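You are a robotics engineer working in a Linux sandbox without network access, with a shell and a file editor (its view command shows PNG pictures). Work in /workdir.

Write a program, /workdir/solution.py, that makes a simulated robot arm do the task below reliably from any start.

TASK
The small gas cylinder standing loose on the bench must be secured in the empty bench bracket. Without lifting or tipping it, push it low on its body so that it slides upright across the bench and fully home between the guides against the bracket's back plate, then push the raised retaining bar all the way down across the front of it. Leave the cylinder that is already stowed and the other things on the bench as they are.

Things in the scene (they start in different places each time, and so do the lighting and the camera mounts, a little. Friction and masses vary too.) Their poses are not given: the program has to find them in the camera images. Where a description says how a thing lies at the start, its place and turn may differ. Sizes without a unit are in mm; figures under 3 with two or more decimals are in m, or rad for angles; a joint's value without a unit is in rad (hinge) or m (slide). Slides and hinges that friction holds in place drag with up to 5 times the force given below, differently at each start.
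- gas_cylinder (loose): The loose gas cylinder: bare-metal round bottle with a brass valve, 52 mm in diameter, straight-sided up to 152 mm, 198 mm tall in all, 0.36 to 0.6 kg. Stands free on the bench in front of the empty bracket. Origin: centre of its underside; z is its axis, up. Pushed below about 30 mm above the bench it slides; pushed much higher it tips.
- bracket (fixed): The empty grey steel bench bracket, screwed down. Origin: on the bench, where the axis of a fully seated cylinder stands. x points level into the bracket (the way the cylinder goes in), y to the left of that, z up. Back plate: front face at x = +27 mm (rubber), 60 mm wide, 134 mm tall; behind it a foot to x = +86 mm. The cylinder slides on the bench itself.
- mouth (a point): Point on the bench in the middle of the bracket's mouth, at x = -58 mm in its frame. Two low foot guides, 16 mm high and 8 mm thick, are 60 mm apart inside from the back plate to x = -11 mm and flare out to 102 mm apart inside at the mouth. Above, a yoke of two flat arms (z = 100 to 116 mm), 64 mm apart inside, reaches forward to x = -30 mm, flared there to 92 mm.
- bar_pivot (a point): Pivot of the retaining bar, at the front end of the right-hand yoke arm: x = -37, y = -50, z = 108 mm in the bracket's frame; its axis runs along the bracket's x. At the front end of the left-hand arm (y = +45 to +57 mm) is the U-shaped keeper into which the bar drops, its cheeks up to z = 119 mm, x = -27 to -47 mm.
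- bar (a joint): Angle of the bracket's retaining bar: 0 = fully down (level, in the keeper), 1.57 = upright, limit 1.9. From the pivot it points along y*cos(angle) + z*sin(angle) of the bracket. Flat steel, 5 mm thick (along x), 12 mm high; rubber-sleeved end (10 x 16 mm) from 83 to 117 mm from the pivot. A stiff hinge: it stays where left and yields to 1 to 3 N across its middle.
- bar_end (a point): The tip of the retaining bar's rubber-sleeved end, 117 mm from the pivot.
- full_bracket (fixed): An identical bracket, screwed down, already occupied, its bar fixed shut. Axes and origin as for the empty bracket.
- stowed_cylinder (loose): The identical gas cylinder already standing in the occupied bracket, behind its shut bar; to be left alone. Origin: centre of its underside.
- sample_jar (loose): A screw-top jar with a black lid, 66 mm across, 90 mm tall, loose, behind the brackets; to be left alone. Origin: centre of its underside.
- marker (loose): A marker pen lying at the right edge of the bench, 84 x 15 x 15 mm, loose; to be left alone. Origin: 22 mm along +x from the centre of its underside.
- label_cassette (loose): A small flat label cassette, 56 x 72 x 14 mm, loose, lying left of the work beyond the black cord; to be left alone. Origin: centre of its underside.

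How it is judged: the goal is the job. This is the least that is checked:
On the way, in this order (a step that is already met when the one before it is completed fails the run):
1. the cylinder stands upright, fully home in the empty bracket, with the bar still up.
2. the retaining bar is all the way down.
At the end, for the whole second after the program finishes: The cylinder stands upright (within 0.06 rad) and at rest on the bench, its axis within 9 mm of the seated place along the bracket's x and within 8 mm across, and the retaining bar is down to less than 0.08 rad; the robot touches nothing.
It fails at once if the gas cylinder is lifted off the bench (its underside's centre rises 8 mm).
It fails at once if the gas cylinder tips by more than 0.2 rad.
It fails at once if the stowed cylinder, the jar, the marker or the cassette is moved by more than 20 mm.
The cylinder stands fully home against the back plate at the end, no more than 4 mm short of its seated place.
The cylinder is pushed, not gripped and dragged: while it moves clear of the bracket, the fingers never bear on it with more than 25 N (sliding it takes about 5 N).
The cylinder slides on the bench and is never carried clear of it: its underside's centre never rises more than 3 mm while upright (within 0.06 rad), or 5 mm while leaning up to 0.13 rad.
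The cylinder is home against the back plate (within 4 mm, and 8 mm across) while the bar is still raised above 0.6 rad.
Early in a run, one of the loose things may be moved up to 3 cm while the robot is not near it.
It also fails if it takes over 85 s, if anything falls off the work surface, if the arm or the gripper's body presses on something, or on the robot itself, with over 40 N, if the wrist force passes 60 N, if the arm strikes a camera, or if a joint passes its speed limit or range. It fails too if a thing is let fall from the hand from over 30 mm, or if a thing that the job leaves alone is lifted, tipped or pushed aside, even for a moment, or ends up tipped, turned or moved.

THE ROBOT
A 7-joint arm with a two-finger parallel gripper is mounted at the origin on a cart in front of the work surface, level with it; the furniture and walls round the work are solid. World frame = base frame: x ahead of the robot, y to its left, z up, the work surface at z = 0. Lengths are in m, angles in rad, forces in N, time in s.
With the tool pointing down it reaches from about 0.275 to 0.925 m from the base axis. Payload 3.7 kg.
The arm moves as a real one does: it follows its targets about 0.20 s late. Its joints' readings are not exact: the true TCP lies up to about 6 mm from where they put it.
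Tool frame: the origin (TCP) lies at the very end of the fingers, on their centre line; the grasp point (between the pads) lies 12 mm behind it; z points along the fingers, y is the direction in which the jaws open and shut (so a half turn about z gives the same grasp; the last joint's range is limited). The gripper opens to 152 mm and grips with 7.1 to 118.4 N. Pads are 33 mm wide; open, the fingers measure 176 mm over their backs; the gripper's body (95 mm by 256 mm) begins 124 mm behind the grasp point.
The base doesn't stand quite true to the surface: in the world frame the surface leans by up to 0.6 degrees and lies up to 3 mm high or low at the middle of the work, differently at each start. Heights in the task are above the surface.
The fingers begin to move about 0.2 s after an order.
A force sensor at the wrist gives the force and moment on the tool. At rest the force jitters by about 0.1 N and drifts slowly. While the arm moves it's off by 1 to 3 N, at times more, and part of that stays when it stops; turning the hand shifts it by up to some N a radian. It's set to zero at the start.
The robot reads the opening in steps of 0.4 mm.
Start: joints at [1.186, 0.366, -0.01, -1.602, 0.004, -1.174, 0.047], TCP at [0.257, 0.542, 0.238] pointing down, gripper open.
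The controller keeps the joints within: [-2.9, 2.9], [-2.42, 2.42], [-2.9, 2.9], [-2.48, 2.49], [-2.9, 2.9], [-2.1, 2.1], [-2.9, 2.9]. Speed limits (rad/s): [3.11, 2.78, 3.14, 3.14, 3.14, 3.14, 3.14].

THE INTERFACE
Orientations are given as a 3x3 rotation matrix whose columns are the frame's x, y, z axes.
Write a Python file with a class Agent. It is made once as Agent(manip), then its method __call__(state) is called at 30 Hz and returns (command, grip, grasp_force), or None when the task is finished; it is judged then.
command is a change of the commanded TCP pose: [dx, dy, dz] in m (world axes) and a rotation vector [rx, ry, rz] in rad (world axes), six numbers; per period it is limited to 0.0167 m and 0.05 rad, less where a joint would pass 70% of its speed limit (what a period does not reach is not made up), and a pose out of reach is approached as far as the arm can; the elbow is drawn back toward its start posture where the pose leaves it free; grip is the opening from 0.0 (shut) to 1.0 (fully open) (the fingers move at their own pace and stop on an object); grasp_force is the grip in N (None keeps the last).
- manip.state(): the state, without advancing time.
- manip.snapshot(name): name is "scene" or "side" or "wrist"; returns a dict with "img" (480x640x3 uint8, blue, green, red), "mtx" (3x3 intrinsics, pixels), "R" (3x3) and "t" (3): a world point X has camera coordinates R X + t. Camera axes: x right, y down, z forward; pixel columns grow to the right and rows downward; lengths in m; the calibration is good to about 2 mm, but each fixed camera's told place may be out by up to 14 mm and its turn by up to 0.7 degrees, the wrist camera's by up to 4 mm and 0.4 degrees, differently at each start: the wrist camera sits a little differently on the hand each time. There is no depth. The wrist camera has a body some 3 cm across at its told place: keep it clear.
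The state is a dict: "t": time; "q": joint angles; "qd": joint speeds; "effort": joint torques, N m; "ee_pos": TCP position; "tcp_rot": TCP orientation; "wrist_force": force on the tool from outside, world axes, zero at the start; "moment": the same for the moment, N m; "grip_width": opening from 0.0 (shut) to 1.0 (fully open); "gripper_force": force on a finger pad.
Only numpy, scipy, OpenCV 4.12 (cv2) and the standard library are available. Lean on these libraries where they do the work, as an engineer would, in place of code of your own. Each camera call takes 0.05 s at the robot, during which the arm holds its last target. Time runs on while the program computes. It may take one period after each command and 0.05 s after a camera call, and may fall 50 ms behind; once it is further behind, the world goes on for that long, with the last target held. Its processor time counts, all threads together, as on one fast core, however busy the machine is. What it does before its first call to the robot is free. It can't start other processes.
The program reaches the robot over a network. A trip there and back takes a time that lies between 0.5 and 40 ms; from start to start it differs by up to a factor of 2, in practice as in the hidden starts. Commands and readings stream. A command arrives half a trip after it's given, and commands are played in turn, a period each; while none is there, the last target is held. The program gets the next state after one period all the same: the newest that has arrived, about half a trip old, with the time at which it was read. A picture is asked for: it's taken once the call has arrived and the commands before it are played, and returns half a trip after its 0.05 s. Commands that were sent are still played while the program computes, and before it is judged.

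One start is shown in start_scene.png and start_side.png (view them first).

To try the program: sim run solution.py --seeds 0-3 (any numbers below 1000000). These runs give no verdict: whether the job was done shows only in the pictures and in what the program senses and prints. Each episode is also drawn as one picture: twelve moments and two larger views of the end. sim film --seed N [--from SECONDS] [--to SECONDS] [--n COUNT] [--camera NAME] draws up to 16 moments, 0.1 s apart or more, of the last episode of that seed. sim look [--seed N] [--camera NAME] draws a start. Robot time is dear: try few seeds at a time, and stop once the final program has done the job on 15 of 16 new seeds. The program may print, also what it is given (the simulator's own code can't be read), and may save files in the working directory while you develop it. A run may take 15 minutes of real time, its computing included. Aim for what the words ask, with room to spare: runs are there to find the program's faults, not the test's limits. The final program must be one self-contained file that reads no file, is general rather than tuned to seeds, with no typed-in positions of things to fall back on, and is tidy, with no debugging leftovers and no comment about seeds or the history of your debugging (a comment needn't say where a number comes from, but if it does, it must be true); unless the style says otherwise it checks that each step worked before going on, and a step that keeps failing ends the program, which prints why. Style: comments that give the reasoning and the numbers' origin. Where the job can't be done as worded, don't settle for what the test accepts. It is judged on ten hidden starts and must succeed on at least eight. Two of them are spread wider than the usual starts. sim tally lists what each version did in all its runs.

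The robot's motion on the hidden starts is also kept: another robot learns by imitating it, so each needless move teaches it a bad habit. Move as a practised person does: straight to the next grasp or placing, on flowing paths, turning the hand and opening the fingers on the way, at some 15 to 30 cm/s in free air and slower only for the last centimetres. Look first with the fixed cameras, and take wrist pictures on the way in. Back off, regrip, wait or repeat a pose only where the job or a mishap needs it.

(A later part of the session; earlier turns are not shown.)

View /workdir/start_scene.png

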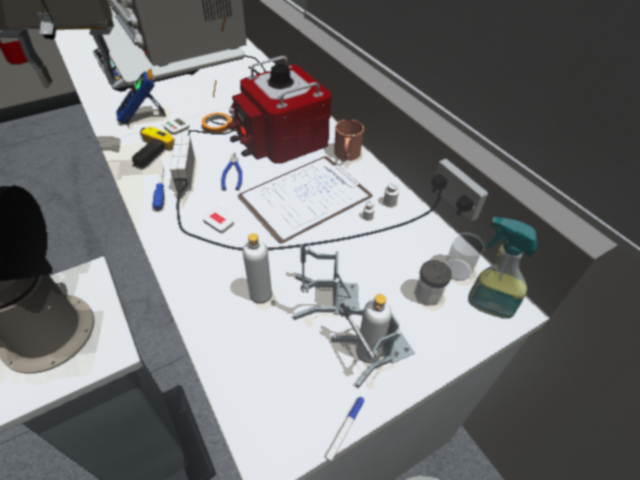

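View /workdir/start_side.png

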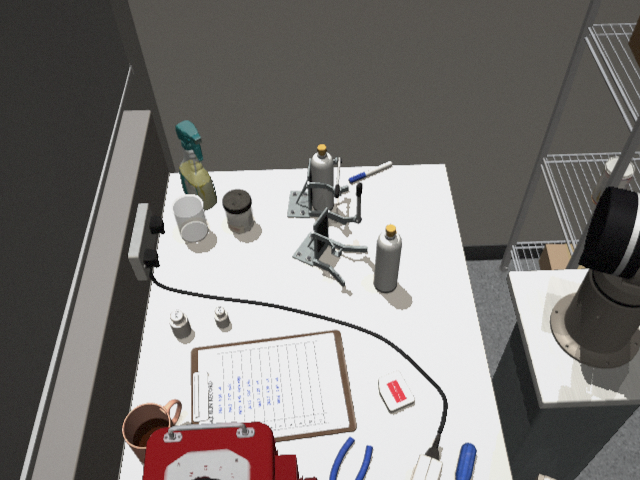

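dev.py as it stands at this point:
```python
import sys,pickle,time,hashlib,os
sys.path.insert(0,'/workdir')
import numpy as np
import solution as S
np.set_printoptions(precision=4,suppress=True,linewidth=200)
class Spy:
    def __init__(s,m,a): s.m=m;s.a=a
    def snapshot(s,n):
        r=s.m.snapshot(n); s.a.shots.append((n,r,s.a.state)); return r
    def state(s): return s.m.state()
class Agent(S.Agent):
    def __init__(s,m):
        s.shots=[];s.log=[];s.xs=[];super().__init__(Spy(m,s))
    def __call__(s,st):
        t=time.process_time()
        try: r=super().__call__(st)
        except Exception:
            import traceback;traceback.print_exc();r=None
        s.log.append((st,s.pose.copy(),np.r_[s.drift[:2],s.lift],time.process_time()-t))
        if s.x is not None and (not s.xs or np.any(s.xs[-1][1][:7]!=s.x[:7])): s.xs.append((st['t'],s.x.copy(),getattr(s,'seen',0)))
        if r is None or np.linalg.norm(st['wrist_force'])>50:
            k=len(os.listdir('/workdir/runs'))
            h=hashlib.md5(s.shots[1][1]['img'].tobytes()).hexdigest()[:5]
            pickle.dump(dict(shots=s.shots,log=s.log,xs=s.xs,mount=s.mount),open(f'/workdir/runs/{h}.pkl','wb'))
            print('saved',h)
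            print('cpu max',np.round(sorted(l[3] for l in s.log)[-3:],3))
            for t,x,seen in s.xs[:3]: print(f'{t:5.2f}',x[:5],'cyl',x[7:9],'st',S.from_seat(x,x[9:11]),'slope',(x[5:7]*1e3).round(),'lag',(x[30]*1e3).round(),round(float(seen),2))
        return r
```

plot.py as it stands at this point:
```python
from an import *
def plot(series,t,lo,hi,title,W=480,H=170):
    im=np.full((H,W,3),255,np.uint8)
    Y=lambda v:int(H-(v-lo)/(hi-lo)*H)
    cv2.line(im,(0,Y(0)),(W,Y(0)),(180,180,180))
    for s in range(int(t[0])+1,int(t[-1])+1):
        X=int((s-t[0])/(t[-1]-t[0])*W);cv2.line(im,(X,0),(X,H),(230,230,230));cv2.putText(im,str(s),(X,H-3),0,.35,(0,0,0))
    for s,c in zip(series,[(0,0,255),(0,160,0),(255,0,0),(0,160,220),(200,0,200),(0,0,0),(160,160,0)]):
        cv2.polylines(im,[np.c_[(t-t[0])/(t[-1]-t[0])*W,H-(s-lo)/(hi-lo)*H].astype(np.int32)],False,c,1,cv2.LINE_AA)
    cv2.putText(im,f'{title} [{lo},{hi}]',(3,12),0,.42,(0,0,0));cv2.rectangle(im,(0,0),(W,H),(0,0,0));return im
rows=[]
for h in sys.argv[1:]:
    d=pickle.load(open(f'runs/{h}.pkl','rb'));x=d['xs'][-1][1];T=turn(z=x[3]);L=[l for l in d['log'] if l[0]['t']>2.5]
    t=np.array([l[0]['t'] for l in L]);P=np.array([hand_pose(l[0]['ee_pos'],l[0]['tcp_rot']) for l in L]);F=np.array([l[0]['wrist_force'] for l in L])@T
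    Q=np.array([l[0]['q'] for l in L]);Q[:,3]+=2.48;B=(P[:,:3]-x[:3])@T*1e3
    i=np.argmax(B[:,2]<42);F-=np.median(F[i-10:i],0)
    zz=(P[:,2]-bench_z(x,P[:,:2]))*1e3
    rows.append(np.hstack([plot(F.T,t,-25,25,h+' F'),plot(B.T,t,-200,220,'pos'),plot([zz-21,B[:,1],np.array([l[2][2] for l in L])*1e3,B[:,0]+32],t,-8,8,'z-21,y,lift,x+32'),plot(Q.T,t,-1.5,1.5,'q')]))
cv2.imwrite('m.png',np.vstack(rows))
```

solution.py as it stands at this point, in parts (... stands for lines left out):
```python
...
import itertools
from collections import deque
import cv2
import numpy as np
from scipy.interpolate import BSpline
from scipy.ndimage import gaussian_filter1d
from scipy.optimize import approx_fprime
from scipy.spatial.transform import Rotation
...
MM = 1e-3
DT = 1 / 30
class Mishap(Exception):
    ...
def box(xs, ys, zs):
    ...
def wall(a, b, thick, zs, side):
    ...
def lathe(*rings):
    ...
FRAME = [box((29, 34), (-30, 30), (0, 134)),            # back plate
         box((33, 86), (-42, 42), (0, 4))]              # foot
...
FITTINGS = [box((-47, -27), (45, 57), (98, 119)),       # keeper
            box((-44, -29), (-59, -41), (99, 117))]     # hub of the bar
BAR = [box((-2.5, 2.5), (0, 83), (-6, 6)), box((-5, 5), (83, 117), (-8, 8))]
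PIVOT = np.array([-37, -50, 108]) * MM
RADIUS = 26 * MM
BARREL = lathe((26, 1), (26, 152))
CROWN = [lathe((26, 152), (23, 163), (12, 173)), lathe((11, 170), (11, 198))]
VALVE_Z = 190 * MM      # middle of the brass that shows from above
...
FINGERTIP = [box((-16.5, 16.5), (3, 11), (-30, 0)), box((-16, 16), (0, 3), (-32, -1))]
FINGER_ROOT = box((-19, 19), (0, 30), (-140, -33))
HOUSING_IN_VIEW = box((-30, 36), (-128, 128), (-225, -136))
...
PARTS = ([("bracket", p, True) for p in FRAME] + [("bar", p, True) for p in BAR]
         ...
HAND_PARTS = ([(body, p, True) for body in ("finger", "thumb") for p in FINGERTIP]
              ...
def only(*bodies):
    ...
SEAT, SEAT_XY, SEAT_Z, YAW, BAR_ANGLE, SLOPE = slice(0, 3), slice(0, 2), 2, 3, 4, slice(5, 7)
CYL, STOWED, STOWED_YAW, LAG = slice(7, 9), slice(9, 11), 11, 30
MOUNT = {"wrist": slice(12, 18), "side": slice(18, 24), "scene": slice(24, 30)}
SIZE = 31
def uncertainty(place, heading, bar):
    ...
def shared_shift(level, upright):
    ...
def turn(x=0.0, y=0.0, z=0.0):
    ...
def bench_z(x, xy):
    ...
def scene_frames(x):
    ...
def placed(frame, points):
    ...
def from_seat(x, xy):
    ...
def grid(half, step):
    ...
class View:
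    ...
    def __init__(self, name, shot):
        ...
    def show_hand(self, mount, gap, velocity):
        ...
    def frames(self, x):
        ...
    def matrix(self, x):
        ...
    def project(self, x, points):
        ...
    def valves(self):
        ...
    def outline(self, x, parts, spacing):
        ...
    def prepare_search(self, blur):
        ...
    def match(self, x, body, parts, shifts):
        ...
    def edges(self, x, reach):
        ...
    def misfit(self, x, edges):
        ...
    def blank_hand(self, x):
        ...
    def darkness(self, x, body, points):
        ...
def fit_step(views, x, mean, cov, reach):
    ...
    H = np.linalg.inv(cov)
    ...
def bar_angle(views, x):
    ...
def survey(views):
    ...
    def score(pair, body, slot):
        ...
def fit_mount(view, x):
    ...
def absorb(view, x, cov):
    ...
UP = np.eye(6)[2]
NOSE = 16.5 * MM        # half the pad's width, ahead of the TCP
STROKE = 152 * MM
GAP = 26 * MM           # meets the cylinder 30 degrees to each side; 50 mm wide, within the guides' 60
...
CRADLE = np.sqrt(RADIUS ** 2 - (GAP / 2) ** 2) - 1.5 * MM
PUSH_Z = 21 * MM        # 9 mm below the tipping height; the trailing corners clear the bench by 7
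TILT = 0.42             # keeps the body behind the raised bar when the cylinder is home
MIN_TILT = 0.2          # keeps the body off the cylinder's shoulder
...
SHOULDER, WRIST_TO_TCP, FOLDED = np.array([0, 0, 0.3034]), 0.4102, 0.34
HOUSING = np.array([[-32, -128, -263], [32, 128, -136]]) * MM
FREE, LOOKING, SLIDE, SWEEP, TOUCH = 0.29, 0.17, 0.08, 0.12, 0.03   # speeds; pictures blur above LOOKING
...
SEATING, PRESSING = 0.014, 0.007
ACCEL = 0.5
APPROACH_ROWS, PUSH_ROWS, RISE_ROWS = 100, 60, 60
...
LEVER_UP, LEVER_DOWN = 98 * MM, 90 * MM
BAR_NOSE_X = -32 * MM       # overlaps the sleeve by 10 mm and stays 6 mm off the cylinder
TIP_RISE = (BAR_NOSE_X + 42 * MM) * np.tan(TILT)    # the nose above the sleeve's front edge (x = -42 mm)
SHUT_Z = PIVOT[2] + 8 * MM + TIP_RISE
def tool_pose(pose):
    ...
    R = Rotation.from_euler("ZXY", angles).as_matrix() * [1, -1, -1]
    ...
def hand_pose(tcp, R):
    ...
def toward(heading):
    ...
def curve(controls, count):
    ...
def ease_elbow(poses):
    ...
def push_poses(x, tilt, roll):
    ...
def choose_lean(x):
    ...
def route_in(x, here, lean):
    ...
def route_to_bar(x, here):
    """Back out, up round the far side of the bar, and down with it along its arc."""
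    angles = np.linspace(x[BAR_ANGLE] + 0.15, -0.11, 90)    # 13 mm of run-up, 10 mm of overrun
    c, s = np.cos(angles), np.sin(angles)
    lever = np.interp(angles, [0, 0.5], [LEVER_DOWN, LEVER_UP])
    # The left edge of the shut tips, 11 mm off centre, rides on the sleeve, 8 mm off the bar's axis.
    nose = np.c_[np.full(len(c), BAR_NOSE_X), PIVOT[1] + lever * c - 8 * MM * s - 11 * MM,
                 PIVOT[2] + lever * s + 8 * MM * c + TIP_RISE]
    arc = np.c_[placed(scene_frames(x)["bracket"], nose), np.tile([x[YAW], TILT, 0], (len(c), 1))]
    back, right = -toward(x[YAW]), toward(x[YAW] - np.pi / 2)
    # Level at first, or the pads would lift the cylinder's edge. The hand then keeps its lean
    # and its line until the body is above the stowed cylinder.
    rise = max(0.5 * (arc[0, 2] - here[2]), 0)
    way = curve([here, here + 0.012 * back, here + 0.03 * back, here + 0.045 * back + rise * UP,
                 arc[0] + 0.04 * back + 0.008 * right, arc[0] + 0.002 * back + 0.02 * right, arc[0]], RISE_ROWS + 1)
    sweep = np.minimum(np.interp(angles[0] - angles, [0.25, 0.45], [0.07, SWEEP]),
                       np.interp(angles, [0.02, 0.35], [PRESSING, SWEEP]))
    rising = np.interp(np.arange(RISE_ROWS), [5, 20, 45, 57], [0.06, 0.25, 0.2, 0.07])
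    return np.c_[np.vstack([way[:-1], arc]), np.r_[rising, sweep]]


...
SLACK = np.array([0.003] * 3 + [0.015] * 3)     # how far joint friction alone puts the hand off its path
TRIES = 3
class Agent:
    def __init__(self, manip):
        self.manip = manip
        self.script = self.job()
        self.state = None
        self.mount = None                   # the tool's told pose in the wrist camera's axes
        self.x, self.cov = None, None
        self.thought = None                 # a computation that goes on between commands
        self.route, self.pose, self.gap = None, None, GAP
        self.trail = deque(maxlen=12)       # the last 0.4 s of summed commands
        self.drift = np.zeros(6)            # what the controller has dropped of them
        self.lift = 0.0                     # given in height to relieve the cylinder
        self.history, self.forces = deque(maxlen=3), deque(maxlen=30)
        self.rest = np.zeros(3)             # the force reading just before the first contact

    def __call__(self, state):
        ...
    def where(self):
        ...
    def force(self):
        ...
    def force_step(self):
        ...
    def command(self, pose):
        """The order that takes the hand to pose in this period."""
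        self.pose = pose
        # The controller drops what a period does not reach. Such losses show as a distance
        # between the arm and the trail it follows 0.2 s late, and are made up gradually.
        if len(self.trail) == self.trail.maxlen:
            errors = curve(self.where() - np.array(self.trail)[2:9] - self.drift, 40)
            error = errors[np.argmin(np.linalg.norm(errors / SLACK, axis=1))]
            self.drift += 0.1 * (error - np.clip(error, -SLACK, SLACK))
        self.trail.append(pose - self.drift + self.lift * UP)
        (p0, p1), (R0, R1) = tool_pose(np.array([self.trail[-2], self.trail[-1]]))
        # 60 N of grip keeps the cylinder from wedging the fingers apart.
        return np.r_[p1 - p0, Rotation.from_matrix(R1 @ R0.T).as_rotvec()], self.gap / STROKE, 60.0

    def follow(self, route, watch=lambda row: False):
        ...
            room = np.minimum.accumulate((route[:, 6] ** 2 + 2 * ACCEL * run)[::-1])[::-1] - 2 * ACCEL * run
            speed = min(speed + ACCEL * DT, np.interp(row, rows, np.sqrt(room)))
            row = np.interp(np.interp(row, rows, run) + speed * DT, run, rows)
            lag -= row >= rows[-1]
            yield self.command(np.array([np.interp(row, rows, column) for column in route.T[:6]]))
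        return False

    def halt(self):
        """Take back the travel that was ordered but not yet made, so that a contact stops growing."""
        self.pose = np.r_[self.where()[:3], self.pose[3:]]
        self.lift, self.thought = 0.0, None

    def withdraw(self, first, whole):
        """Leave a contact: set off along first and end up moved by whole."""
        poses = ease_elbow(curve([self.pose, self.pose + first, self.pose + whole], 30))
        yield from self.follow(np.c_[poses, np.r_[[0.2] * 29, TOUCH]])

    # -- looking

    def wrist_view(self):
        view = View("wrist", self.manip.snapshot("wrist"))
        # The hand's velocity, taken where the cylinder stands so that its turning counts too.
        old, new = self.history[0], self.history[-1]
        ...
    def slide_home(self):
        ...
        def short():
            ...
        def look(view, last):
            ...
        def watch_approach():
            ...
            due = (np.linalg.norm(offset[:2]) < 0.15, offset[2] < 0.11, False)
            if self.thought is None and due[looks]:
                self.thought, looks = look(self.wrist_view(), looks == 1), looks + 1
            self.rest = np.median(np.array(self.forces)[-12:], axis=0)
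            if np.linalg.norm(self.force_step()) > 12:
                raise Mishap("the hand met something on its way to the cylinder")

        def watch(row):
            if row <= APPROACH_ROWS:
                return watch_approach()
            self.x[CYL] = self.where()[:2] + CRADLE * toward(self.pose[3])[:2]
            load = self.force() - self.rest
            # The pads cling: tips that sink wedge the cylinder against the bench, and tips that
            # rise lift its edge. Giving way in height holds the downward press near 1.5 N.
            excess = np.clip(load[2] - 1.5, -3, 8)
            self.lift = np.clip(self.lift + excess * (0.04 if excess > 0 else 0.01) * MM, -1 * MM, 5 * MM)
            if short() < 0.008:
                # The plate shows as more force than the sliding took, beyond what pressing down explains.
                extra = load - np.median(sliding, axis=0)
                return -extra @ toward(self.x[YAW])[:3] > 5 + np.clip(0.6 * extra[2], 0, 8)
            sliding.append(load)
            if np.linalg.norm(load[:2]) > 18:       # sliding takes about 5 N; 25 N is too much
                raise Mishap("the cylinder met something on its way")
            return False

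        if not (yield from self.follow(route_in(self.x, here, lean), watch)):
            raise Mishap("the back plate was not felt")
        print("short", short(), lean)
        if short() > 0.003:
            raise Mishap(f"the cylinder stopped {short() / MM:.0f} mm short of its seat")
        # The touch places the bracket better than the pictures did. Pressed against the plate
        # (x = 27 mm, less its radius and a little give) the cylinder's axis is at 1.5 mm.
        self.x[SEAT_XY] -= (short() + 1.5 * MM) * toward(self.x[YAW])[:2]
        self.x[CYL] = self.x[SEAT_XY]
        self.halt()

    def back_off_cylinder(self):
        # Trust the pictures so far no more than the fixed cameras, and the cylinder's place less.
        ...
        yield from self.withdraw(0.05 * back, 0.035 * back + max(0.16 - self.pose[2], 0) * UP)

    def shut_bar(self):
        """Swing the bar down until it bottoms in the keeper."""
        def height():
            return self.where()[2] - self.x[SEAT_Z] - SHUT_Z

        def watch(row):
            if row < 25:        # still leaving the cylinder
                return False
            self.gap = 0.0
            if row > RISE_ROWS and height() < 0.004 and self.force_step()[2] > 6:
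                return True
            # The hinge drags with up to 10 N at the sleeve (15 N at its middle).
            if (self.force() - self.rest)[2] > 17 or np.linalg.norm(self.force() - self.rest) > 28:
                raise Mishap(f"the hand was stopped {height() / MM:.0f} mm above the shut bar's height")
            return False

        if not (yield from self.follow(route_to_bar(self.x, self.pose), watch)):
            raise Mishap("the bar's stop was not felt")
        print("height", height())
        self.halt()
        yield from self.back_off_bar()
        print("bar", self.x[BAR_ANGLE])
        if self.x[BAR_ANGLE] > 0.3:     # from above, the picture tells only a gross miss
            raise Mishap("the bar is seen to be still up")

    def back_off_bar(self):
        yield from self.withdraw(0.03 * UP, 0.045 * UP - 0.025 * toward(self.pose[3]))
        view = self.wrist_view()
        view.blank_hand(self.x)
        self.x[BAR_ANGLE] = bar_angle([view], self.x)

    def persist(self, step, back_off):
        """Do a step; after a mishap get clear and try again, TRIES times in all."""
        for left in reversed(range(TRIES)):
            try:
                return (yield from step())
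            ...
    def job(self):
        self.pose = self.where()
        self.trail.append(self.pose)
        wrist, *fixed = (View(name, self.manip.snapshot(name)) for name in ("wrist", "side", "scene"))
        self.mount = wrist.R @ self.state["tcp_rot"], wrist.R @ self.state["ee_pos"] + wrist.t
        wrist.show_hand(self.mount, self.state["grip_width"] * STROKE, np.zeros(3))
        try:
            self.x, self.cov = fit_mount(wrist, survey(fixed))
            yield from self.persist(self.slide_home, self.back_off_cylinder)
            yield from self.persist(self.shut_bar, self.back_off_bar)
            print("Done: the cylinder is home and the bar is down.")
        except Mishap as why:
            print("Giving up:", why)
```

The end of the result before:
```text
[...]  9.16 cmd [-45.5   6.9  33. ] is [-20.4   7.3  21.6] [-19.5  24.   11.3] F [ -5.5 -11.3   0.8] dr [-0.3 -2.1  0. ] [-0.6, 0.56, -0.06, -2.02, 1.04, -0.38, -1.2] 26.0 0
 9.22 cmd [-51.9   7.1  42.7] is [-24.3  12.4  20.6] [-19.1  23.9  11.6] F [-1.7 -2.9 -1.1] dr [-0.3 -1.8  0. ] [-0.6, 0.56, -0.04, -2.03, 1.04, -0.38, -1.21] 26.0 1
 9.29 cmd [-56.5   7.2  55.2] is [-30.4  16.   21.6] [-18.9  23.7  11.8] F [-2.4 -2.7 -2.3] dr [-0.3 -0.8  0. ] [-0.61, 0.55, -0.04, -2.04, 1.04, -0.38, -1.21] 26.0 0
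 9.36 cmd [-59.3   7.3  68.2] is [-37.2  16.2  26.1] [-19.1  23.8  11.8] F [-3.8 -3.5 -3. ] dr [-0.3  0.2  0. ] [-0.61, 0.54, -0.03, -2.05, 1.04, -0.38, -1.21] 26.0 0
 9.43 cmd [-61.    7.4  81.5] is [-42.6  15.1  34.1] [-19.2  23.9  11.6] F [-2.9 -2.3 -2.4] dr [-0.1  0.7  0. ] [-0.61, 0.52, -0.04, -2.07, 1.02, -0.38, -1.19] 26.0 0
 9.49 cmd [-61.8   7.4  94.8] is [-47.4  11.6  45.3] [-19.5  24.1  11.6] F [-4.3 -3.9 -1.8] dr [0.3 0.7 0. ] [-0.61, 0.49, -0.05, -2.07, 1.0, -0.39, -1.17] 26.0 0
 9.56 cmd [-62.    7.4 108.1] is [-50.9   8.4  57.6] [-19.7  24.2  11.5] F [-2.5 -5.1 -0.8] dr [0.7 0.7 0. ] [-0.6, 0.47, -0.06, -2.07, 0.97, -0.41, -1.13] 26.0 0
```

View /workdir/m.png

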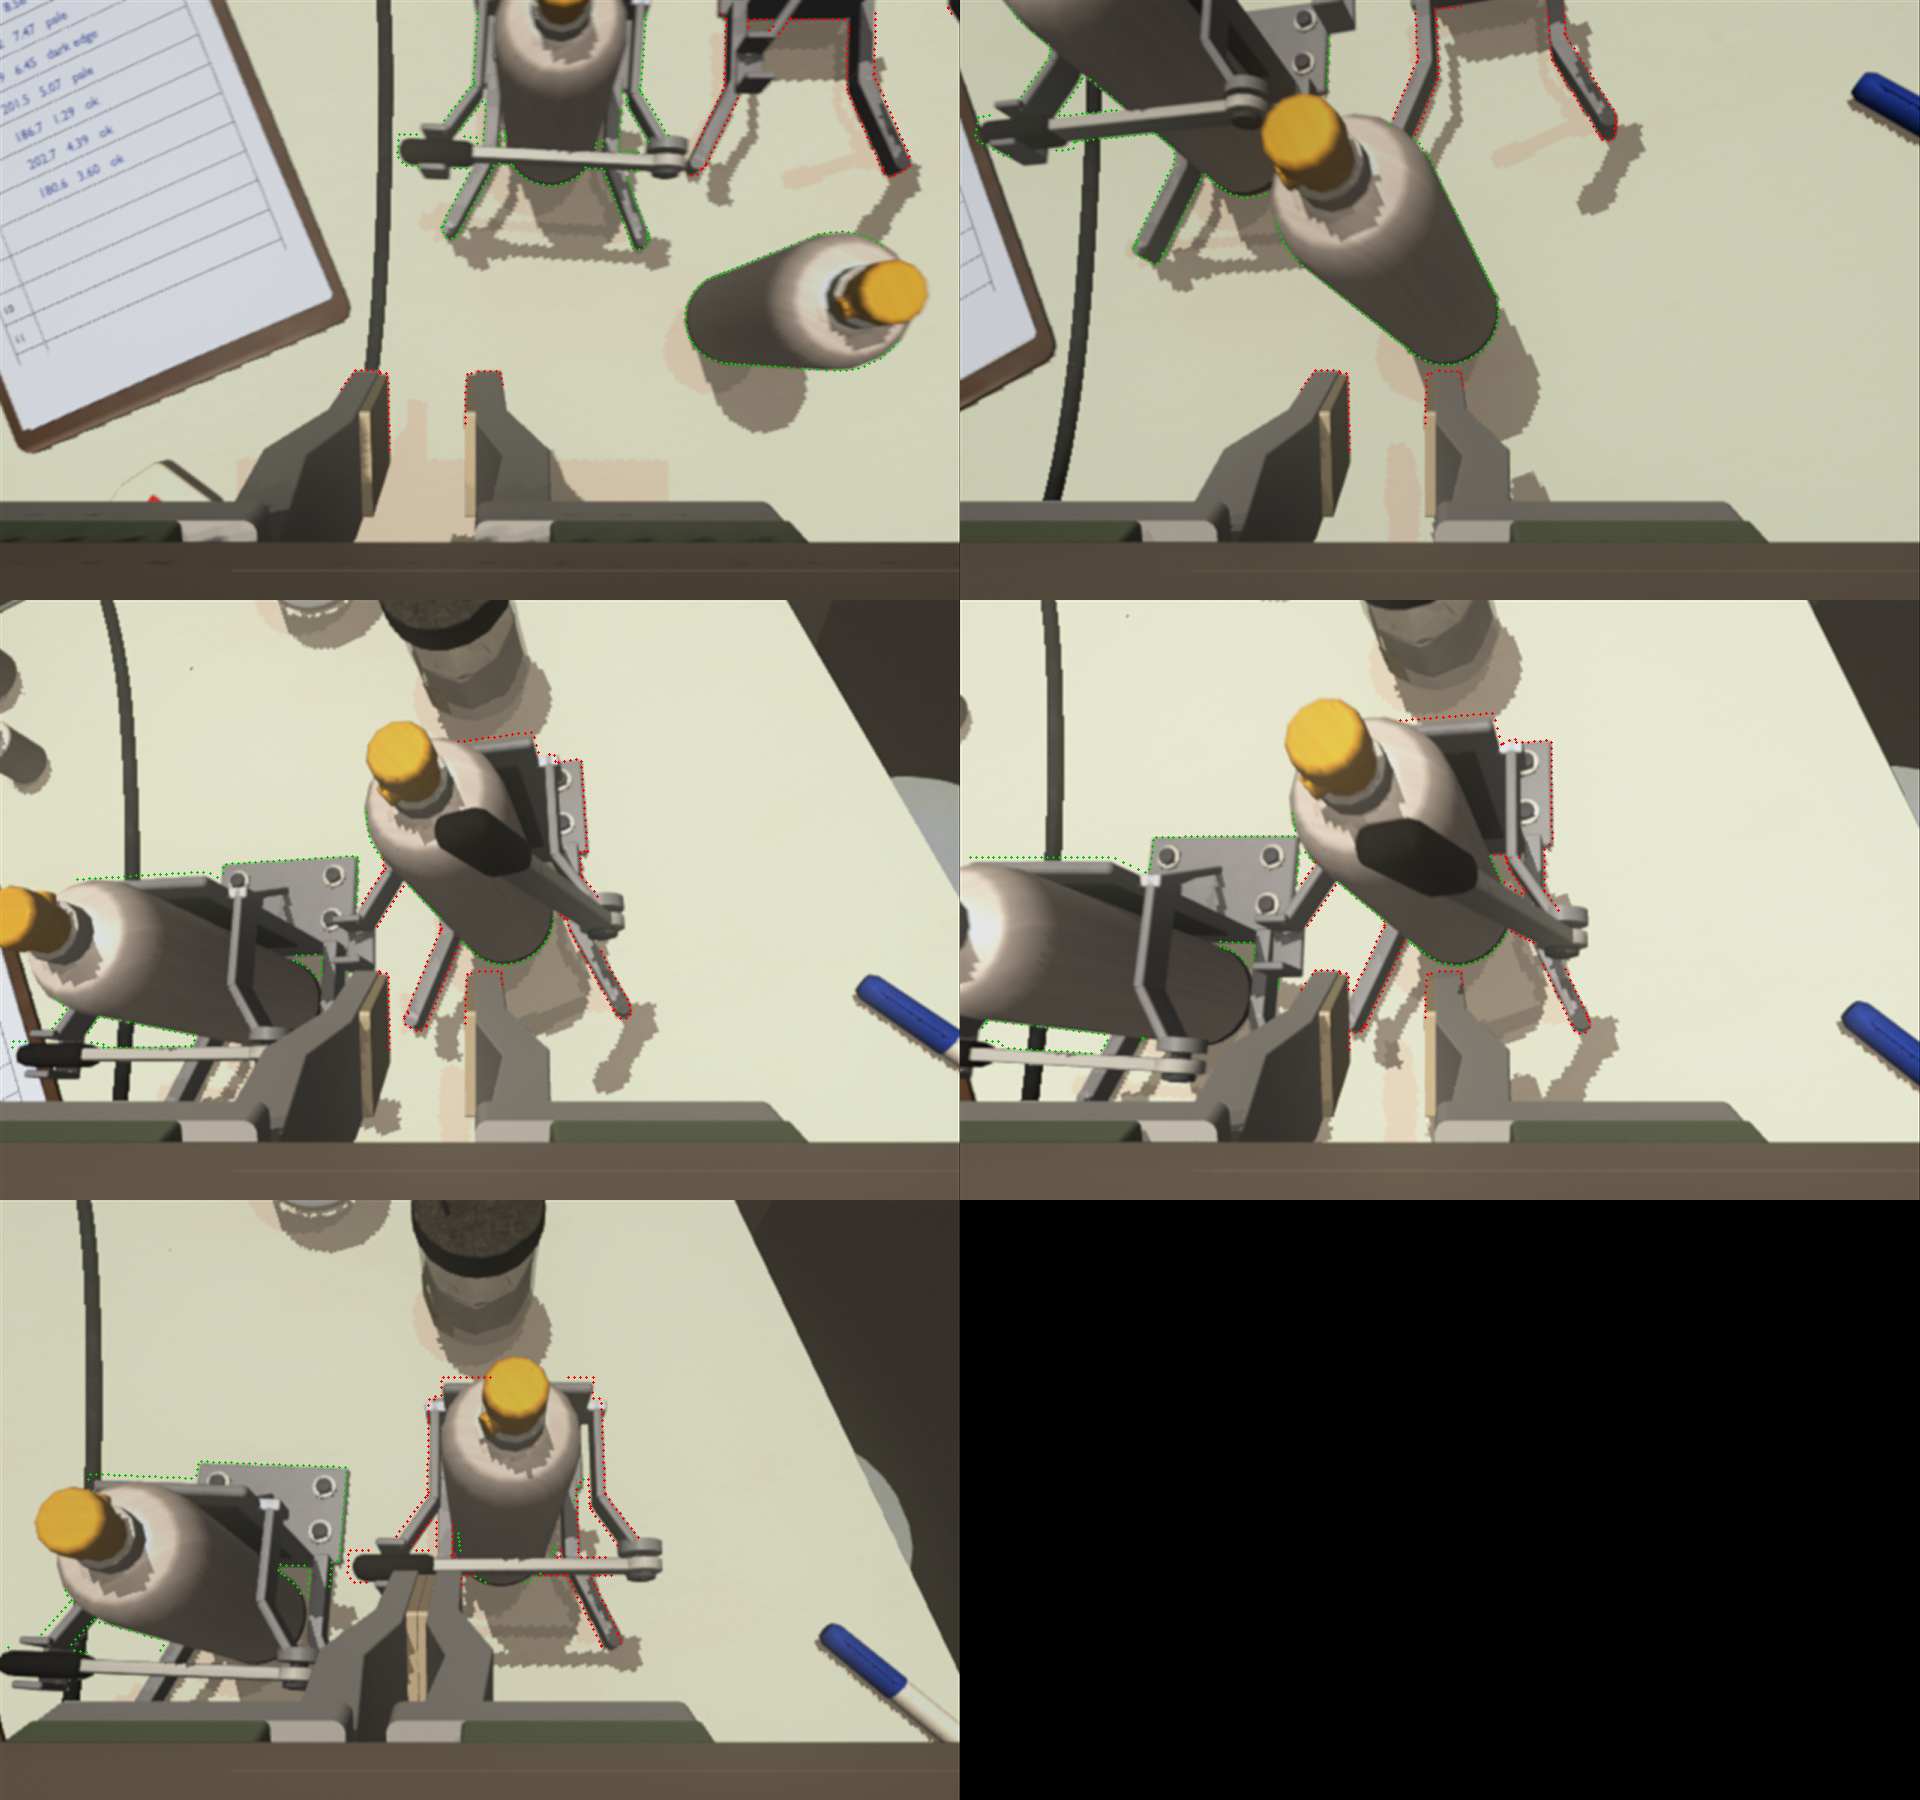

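```bash
cd /workdir; python3 - <<'E'
s=open('solution.py').read()
def rep(a,b):
    global s
    assert s.count(a)==1,(s.count(a),a)
    s=s.replace(a,b)
rep('''        # between the arm and the trail it follows 0.2 s late, and are made up gradually.
        if len(self.trail) == self.trail.maxlen:
            errors = curve(self.where() - np.array(self.trail)[2:9] - self.drift, 40)
            error = errors[np.argmin(np.linalg.norm(errors / SLACK, axis=1))]
            self.drift += 0.1 * (error - np.clip(error, -SLACK, SLACK))
        self.trail.append(pose - self.drift + self.lift * UP)
''','''        # between the arm and the trail it follows 0.2 s late. They are made up briskly where they
        # exceed what friction explains, slowly otherwise, and not at all along a contact's normal.
        if len(self.trail) == self.trail.maxlen:
            errors = curve(self.where() - np.array(self.trail)[2:9] - self.drift, 40)
            error = errors[np.argmin(np.linalg.norm(errors / SLACK, axis=1))]
            change = 0.03 * error + 0.07 * (error - np.clip(error, -SLACK, SLACK))
            self.drift += change - sum(axis * (axis @ change) for axis in self.touching)
        self.trail.append(pose - self.drift + self.give)
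''')
rep('''        self.lift = 0.0                     # given in height to relieve the cylinder
''','''        self.give = np.zeros(6)             # how far the hand has yielded to forces
        self.touching = []                  # directions in which it bears on something
''')
rep('''    def halt(self):
        """Take back the travel that was ordered but not yet made, so that a contact stops growing."""
        self.pose = np.r_[self.where()[:3], self.pose[3:]]
        self.lift, self.thought = 0.0, None
''','''    def halt(self):
        """Take back the travel along the route that was ordered but not yet made, and 3 mm more,
        so that the force of a contact stops growing at once."""
        self.pose = self.pose + self.give
        if self.touching:
            axis = self.touching[0]
            self.pose -= axis * (axis @ (self.pose - self.where()) + 3 * MM)
        else:
            self.pose[:3] = self.where()[:3]
        self.give, self.touching, self.thought = np.zeros(6), [], None
''')
a=s.index('        def watch(row):\n            if row <= APPROACH_ROWS');b=s.index('        if not (yield from self.follow(route_in')
s=s[:a]+'''        def watch(row):
            if row <= APPROACH_ROWS:
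                return watch_approach()
            ahead, left = toward(self.x[YAW]), toward(self.x[YAW] + np.pi / 2)
            self.touching = [ahead, UP]
            self.x[CYL] = self.where()[:2] + CRADLE * toward(self.pose[3])[:2]
            load = self.force() - self.rest
            extra = load - np.median(sliding, axis=0)
            against, aside = -extra @ ahead[:3], extra @ left[:3]
            # The pads cling: tips that sink wedge the cylinder against the bench, and tips that
            # rise lift its edge. Giving way in height holds the downward press near 1.5 N.
            excess = np.clip(load[2] - 1.5, -3, 8)
            self.give[2] = np.clip(self.give[2] + excess * (0.04 if excess > 0 else 0.01) * MM, -1 * MM, 5 * MM)
            if short() > 0.03:
                sliding.append(load)
            else:       # between the guides, which may steer the hand
                self.give += left * (aside - np.clip(aside, -2, 2)) * 0.06 * MM
            # The plate shows as more force than the sliding took, beyond what rubbing explains.
            rubbing = min(0.6 * max(extra[2], 0) + 0.6 * abs(aside), 8)
            if short() < 0.003 and against > 5 + rubbing:
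                return True
            if np.linalg.norm(load[:2]) > 20:       # sliding takes about 5 N; 25 N is too much
                raise Mishap(f"the cylinder was stopped {short() / MM:.0f} mm short of its seat")
            return False

'''+s[b:]
rep('''        if short() > 0.003:
            raise Mishap(f"the cylinder stopped {short() / MM:.0f} mm short of its seat")
''','')
rep('''            self.gap = 0.0
            if row > RISE_ROWS and height()''','''            self.gap = 0.0
            if row > RISE_ROWS and height() < 0.015:
                self.touching = [-UP]
            if self.touching and height()''')
rep('''    # Level at first, or the pads would lift the cylinder's edge. The hand then keeps its lean
    # and its line until the body is above the stowed cylinder.''','''    # Level at first, or the pads would lift the cylinder's edge (the 2 mm only cancel the dip as the
    # shoulder reverses). The hand keeps its lean and line until the body is above the stowed cylinder.''')
rep("[here, here + 0.012 * back, here + 0.03 * back, here + 0.045 * back + rise * UP,\n                 ","[here, here + 0.01 * back + 2 * MM * UP, here + 0.03 * back + 2 * MM * UP,\n                 here + 0.045 * back + rise * UP, ")
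rep("arc[0] + 0.04 * back + 0.008 * right, arc[0]","arc[0] + 0.04 * back + 0.008 * right,\n                 arc[0]")
rep("        self.pose = self.where()\n        self.trail","        self.pose = self.where()\n        self.trail")
open('solution.py','w').write(s)
s=open('dev.py').read()
rep("s.lift","s.give[2]")
open('dev.py','w').write(s)
E
cat > go.sh <<'E'
cd /workdir; sim run dev.py --seeds $1 | tee last.txt | grep -v "drawn\|cpu max" | sed 's/(forces smoothed.*limit)//;s/np.float64//g'; python3 plot.py $(grep saved last.txt | awk '{print $2}' | uniq)
E
sh go.sh 9,100-104
```

View /workdir/m.png

```text
seed 9: ran (19.72 s, 0.3 s of it while the program computed)
  peaks : {'wrist_N': 26.42, 'joint_speed': 0.46}
  printed:
    short -0.0020808918807196687 ((0.42), (0.2))
    height -0.0008220706424129226
    bar 0.9500000000000001
    Trying again: the bar is seen to be still up
    height -0.0007971170551622081
    bar 0.1
    Done: the cylinder is home and the bar is down.
    saved 58b3e
     0.00 [ 0.5989 -0.2954 -0.0034 -0.3103  1.3   ] cyl [ 0.474  -0.2217] st [-0.0409  0.1367] slope [-2.  2.] lag 10.0 0.0
     4.08 [ 0.601  -0.3013 -0.0051 -0.3084  1.3   ] cyl [ 0.4748 -0.2281] st [-0.0407  0.137 ] slope [-6.  0.] lag 10.0 1.0
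     5.16 [ 0.6014 -0.2993 -0.0034 -0.3082  1.3   ] cyl [ 0.4755 -0.2263] st [-0.0405  0.1366] slope [-5. -1.] lag 13.0 1.0
seed 100: ran (24.76 s, 0.33 s of it while the program computed)
  peaks : {'wrist_N': 21.43, 'joint_speed': 0.28}
  printed:
    short -0.0025694269335980076 ((0.42), (-0.0))
    height -0.0018252859999857984
    bar 1.9000000000000001
    Trying again: the bar is seen to be still up
    height -0.0009451914986937093
    bar 1.9000000000000001
    Trying again: the bar is seen to be still up
    height -0.0008777427872784099
    bar 1.9000000000000001
    Giving up: the bar is seen to be still up
    saved 92c8c
     0.00 [ 0.5496 -0.2016 -0.0001 -0.5315  1.3   ] cyl [ 0.4228 -0.12  ] st [ 0.0421 -0.166 ] slope [-3.  0.] lag 10.0 0.0
     3.73 [ 0.5405 -0.202  -0.0027 -0.53    1.3001] cyl [ 0.413  -0.1197] st [ 0.0425 -0.1667] slope [-2.  0.] lag 10.0 1.0
     4.81 [ 0.5419 -0.1989 -0.002  -0.5297  1.3001] cyl [ 0.4145 -0.1171] st [ 0.0427 -0.1663] slope [-3. -0.] lag 19.0 1.0
seed 101: ran (16.48 s, 0.38 s of it while the program computed)
  peaks : {'wrist_N': 20.06, 'joint_speed': 0.38}
  printed:
    short -0.0015436446028330789 ((0.42), (0.0))
    height -0.00047331926699063775
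    bar 0.1
    Done: the cylinder is home and the bar is down.
    saved de509
     0.00 [ 0.595  -0.3649 -0.0023 -0.3684  1.65  ] cyl [ 0.4422 -0.279 ] st [-0.1008  0.1812] slope [5. 0.] lag 10.0 0.0
     4.31 [ 0.5957 -0.3597 -0.0049 -0.3674  1.65  ] cyl [ 0.4414 -0.2744] st [-0.102   0.1816] slope [ 4. -2.] lag 10.0 1.0
     5.39 [ 0.5954 -0.3595 -0.0044 -0.3668  1.65  ] cyl [ 0.4413 -0.274 ] st [-0.1016  0.1818] slope [ 4. -1.] lag 8.0 1.0
seed 102: ran (15.72 s, 0.37 s of it while the program computed)
  peaks : {'wrist_N': 22.24, 'joint_speed': 0.28}
  printed:
    short -0.0024149032185315153 ((0.42), (-0.0))
    height -0.002086400034397917
    bar 0.0
    Done: the cylinder is home and the bar is down.
    saved bcd99
     0.00 [ 0.5352 -0.192  -0.0003 -0.4461  1.5   ] cyl [ 0.4103 -0.1003] st [ 0.035  -0.1705] slope [-0.  2.] lag 10.0 0.0
     3.70 [ 0.5388 -0.1801 -0.0041 -0.4524  1.5   ] cyl [ 0.4127 -0.0889] st [ 0.0369 -0.1708] slope [-3.  2.] lag 10.0 1.0
     4.78 [ 0.5381 -0.1801 -0.0035 -0.4526  1.5   ] cyl [ 0.412  -0.0889] st [ 0.0372 -0.1704] slope [-5.  1.] lag 7.0 1.0
seed 103: ran (15.43 s, 0.29 s of it while the program computed)
  peaks : {'wrist_N': 22.63, 'joint_speed': 0.43}
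  printed:
    short -0.0019531395741551397 ((0.42), (0.12))
    height -0.0013739885848065847
    bar 0.0
    Done: the cylinder is home and the bar is down.
    saved 63106
     0.00 [ 0.5135 -0.3107 -0.0021 -0.2895  1.25  ] cyl [ 0.3789 -0.2846] st [-0.0551  0.1547] slope [ 2. -1.] lag 10.0 0.0
     4.23 [ 0.5224 -0.3047 -0.006  -0.2865  1.25  ] cyl [ 0.3871 -0.28  ] st [-0.0548  0.1537] slope [1. 0.] lag 10.0 1.0
     5.31 [ 0.5235 -0.3043 -0.0048 -0.2848  1.2499] cyl [ 0.388  -0.2794] st [-0.0546  0.154 ] slope [0. 1.] lag 9.0 1.0
seed 104: ran (15.77 s, 0.32 s of it while the program computed)
  peaks : {'wrist_N': 22.39, 'joint_speed': 0.28}
  printed:
    short -0.002568898200563042 ((0.42), (-0.0))
    height -0.0012912778503357397
    bar 0.2
    Done: the cylinder is home and the bar is down.
    saved 9524c
     0.00 [ 0.6307 -0.1943 -0.0021 -0.511   1.65  ] cyl [ 0.4969 -0.1434] st [ 0.0289 -0.2313] slope [-2.  0.] lag 10.0 0.0
     3.84 [ 0.636  -0.1923 -0.0041 -0.5071  1.65  ] cyl [ 0.5014 -0.1413] st [ 0.0276 -0.2316] slope [-6.  3.] lag 10.0 1.0
     4.88 [ 0.6346 -0.1927 -0.0035 -0.5059  1.65  ] cyl [ 0.5004 -0.1417] st [ 0.0286 -0.2319] slope [-8.  1.] lag 6.0 1.0
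6 run
```

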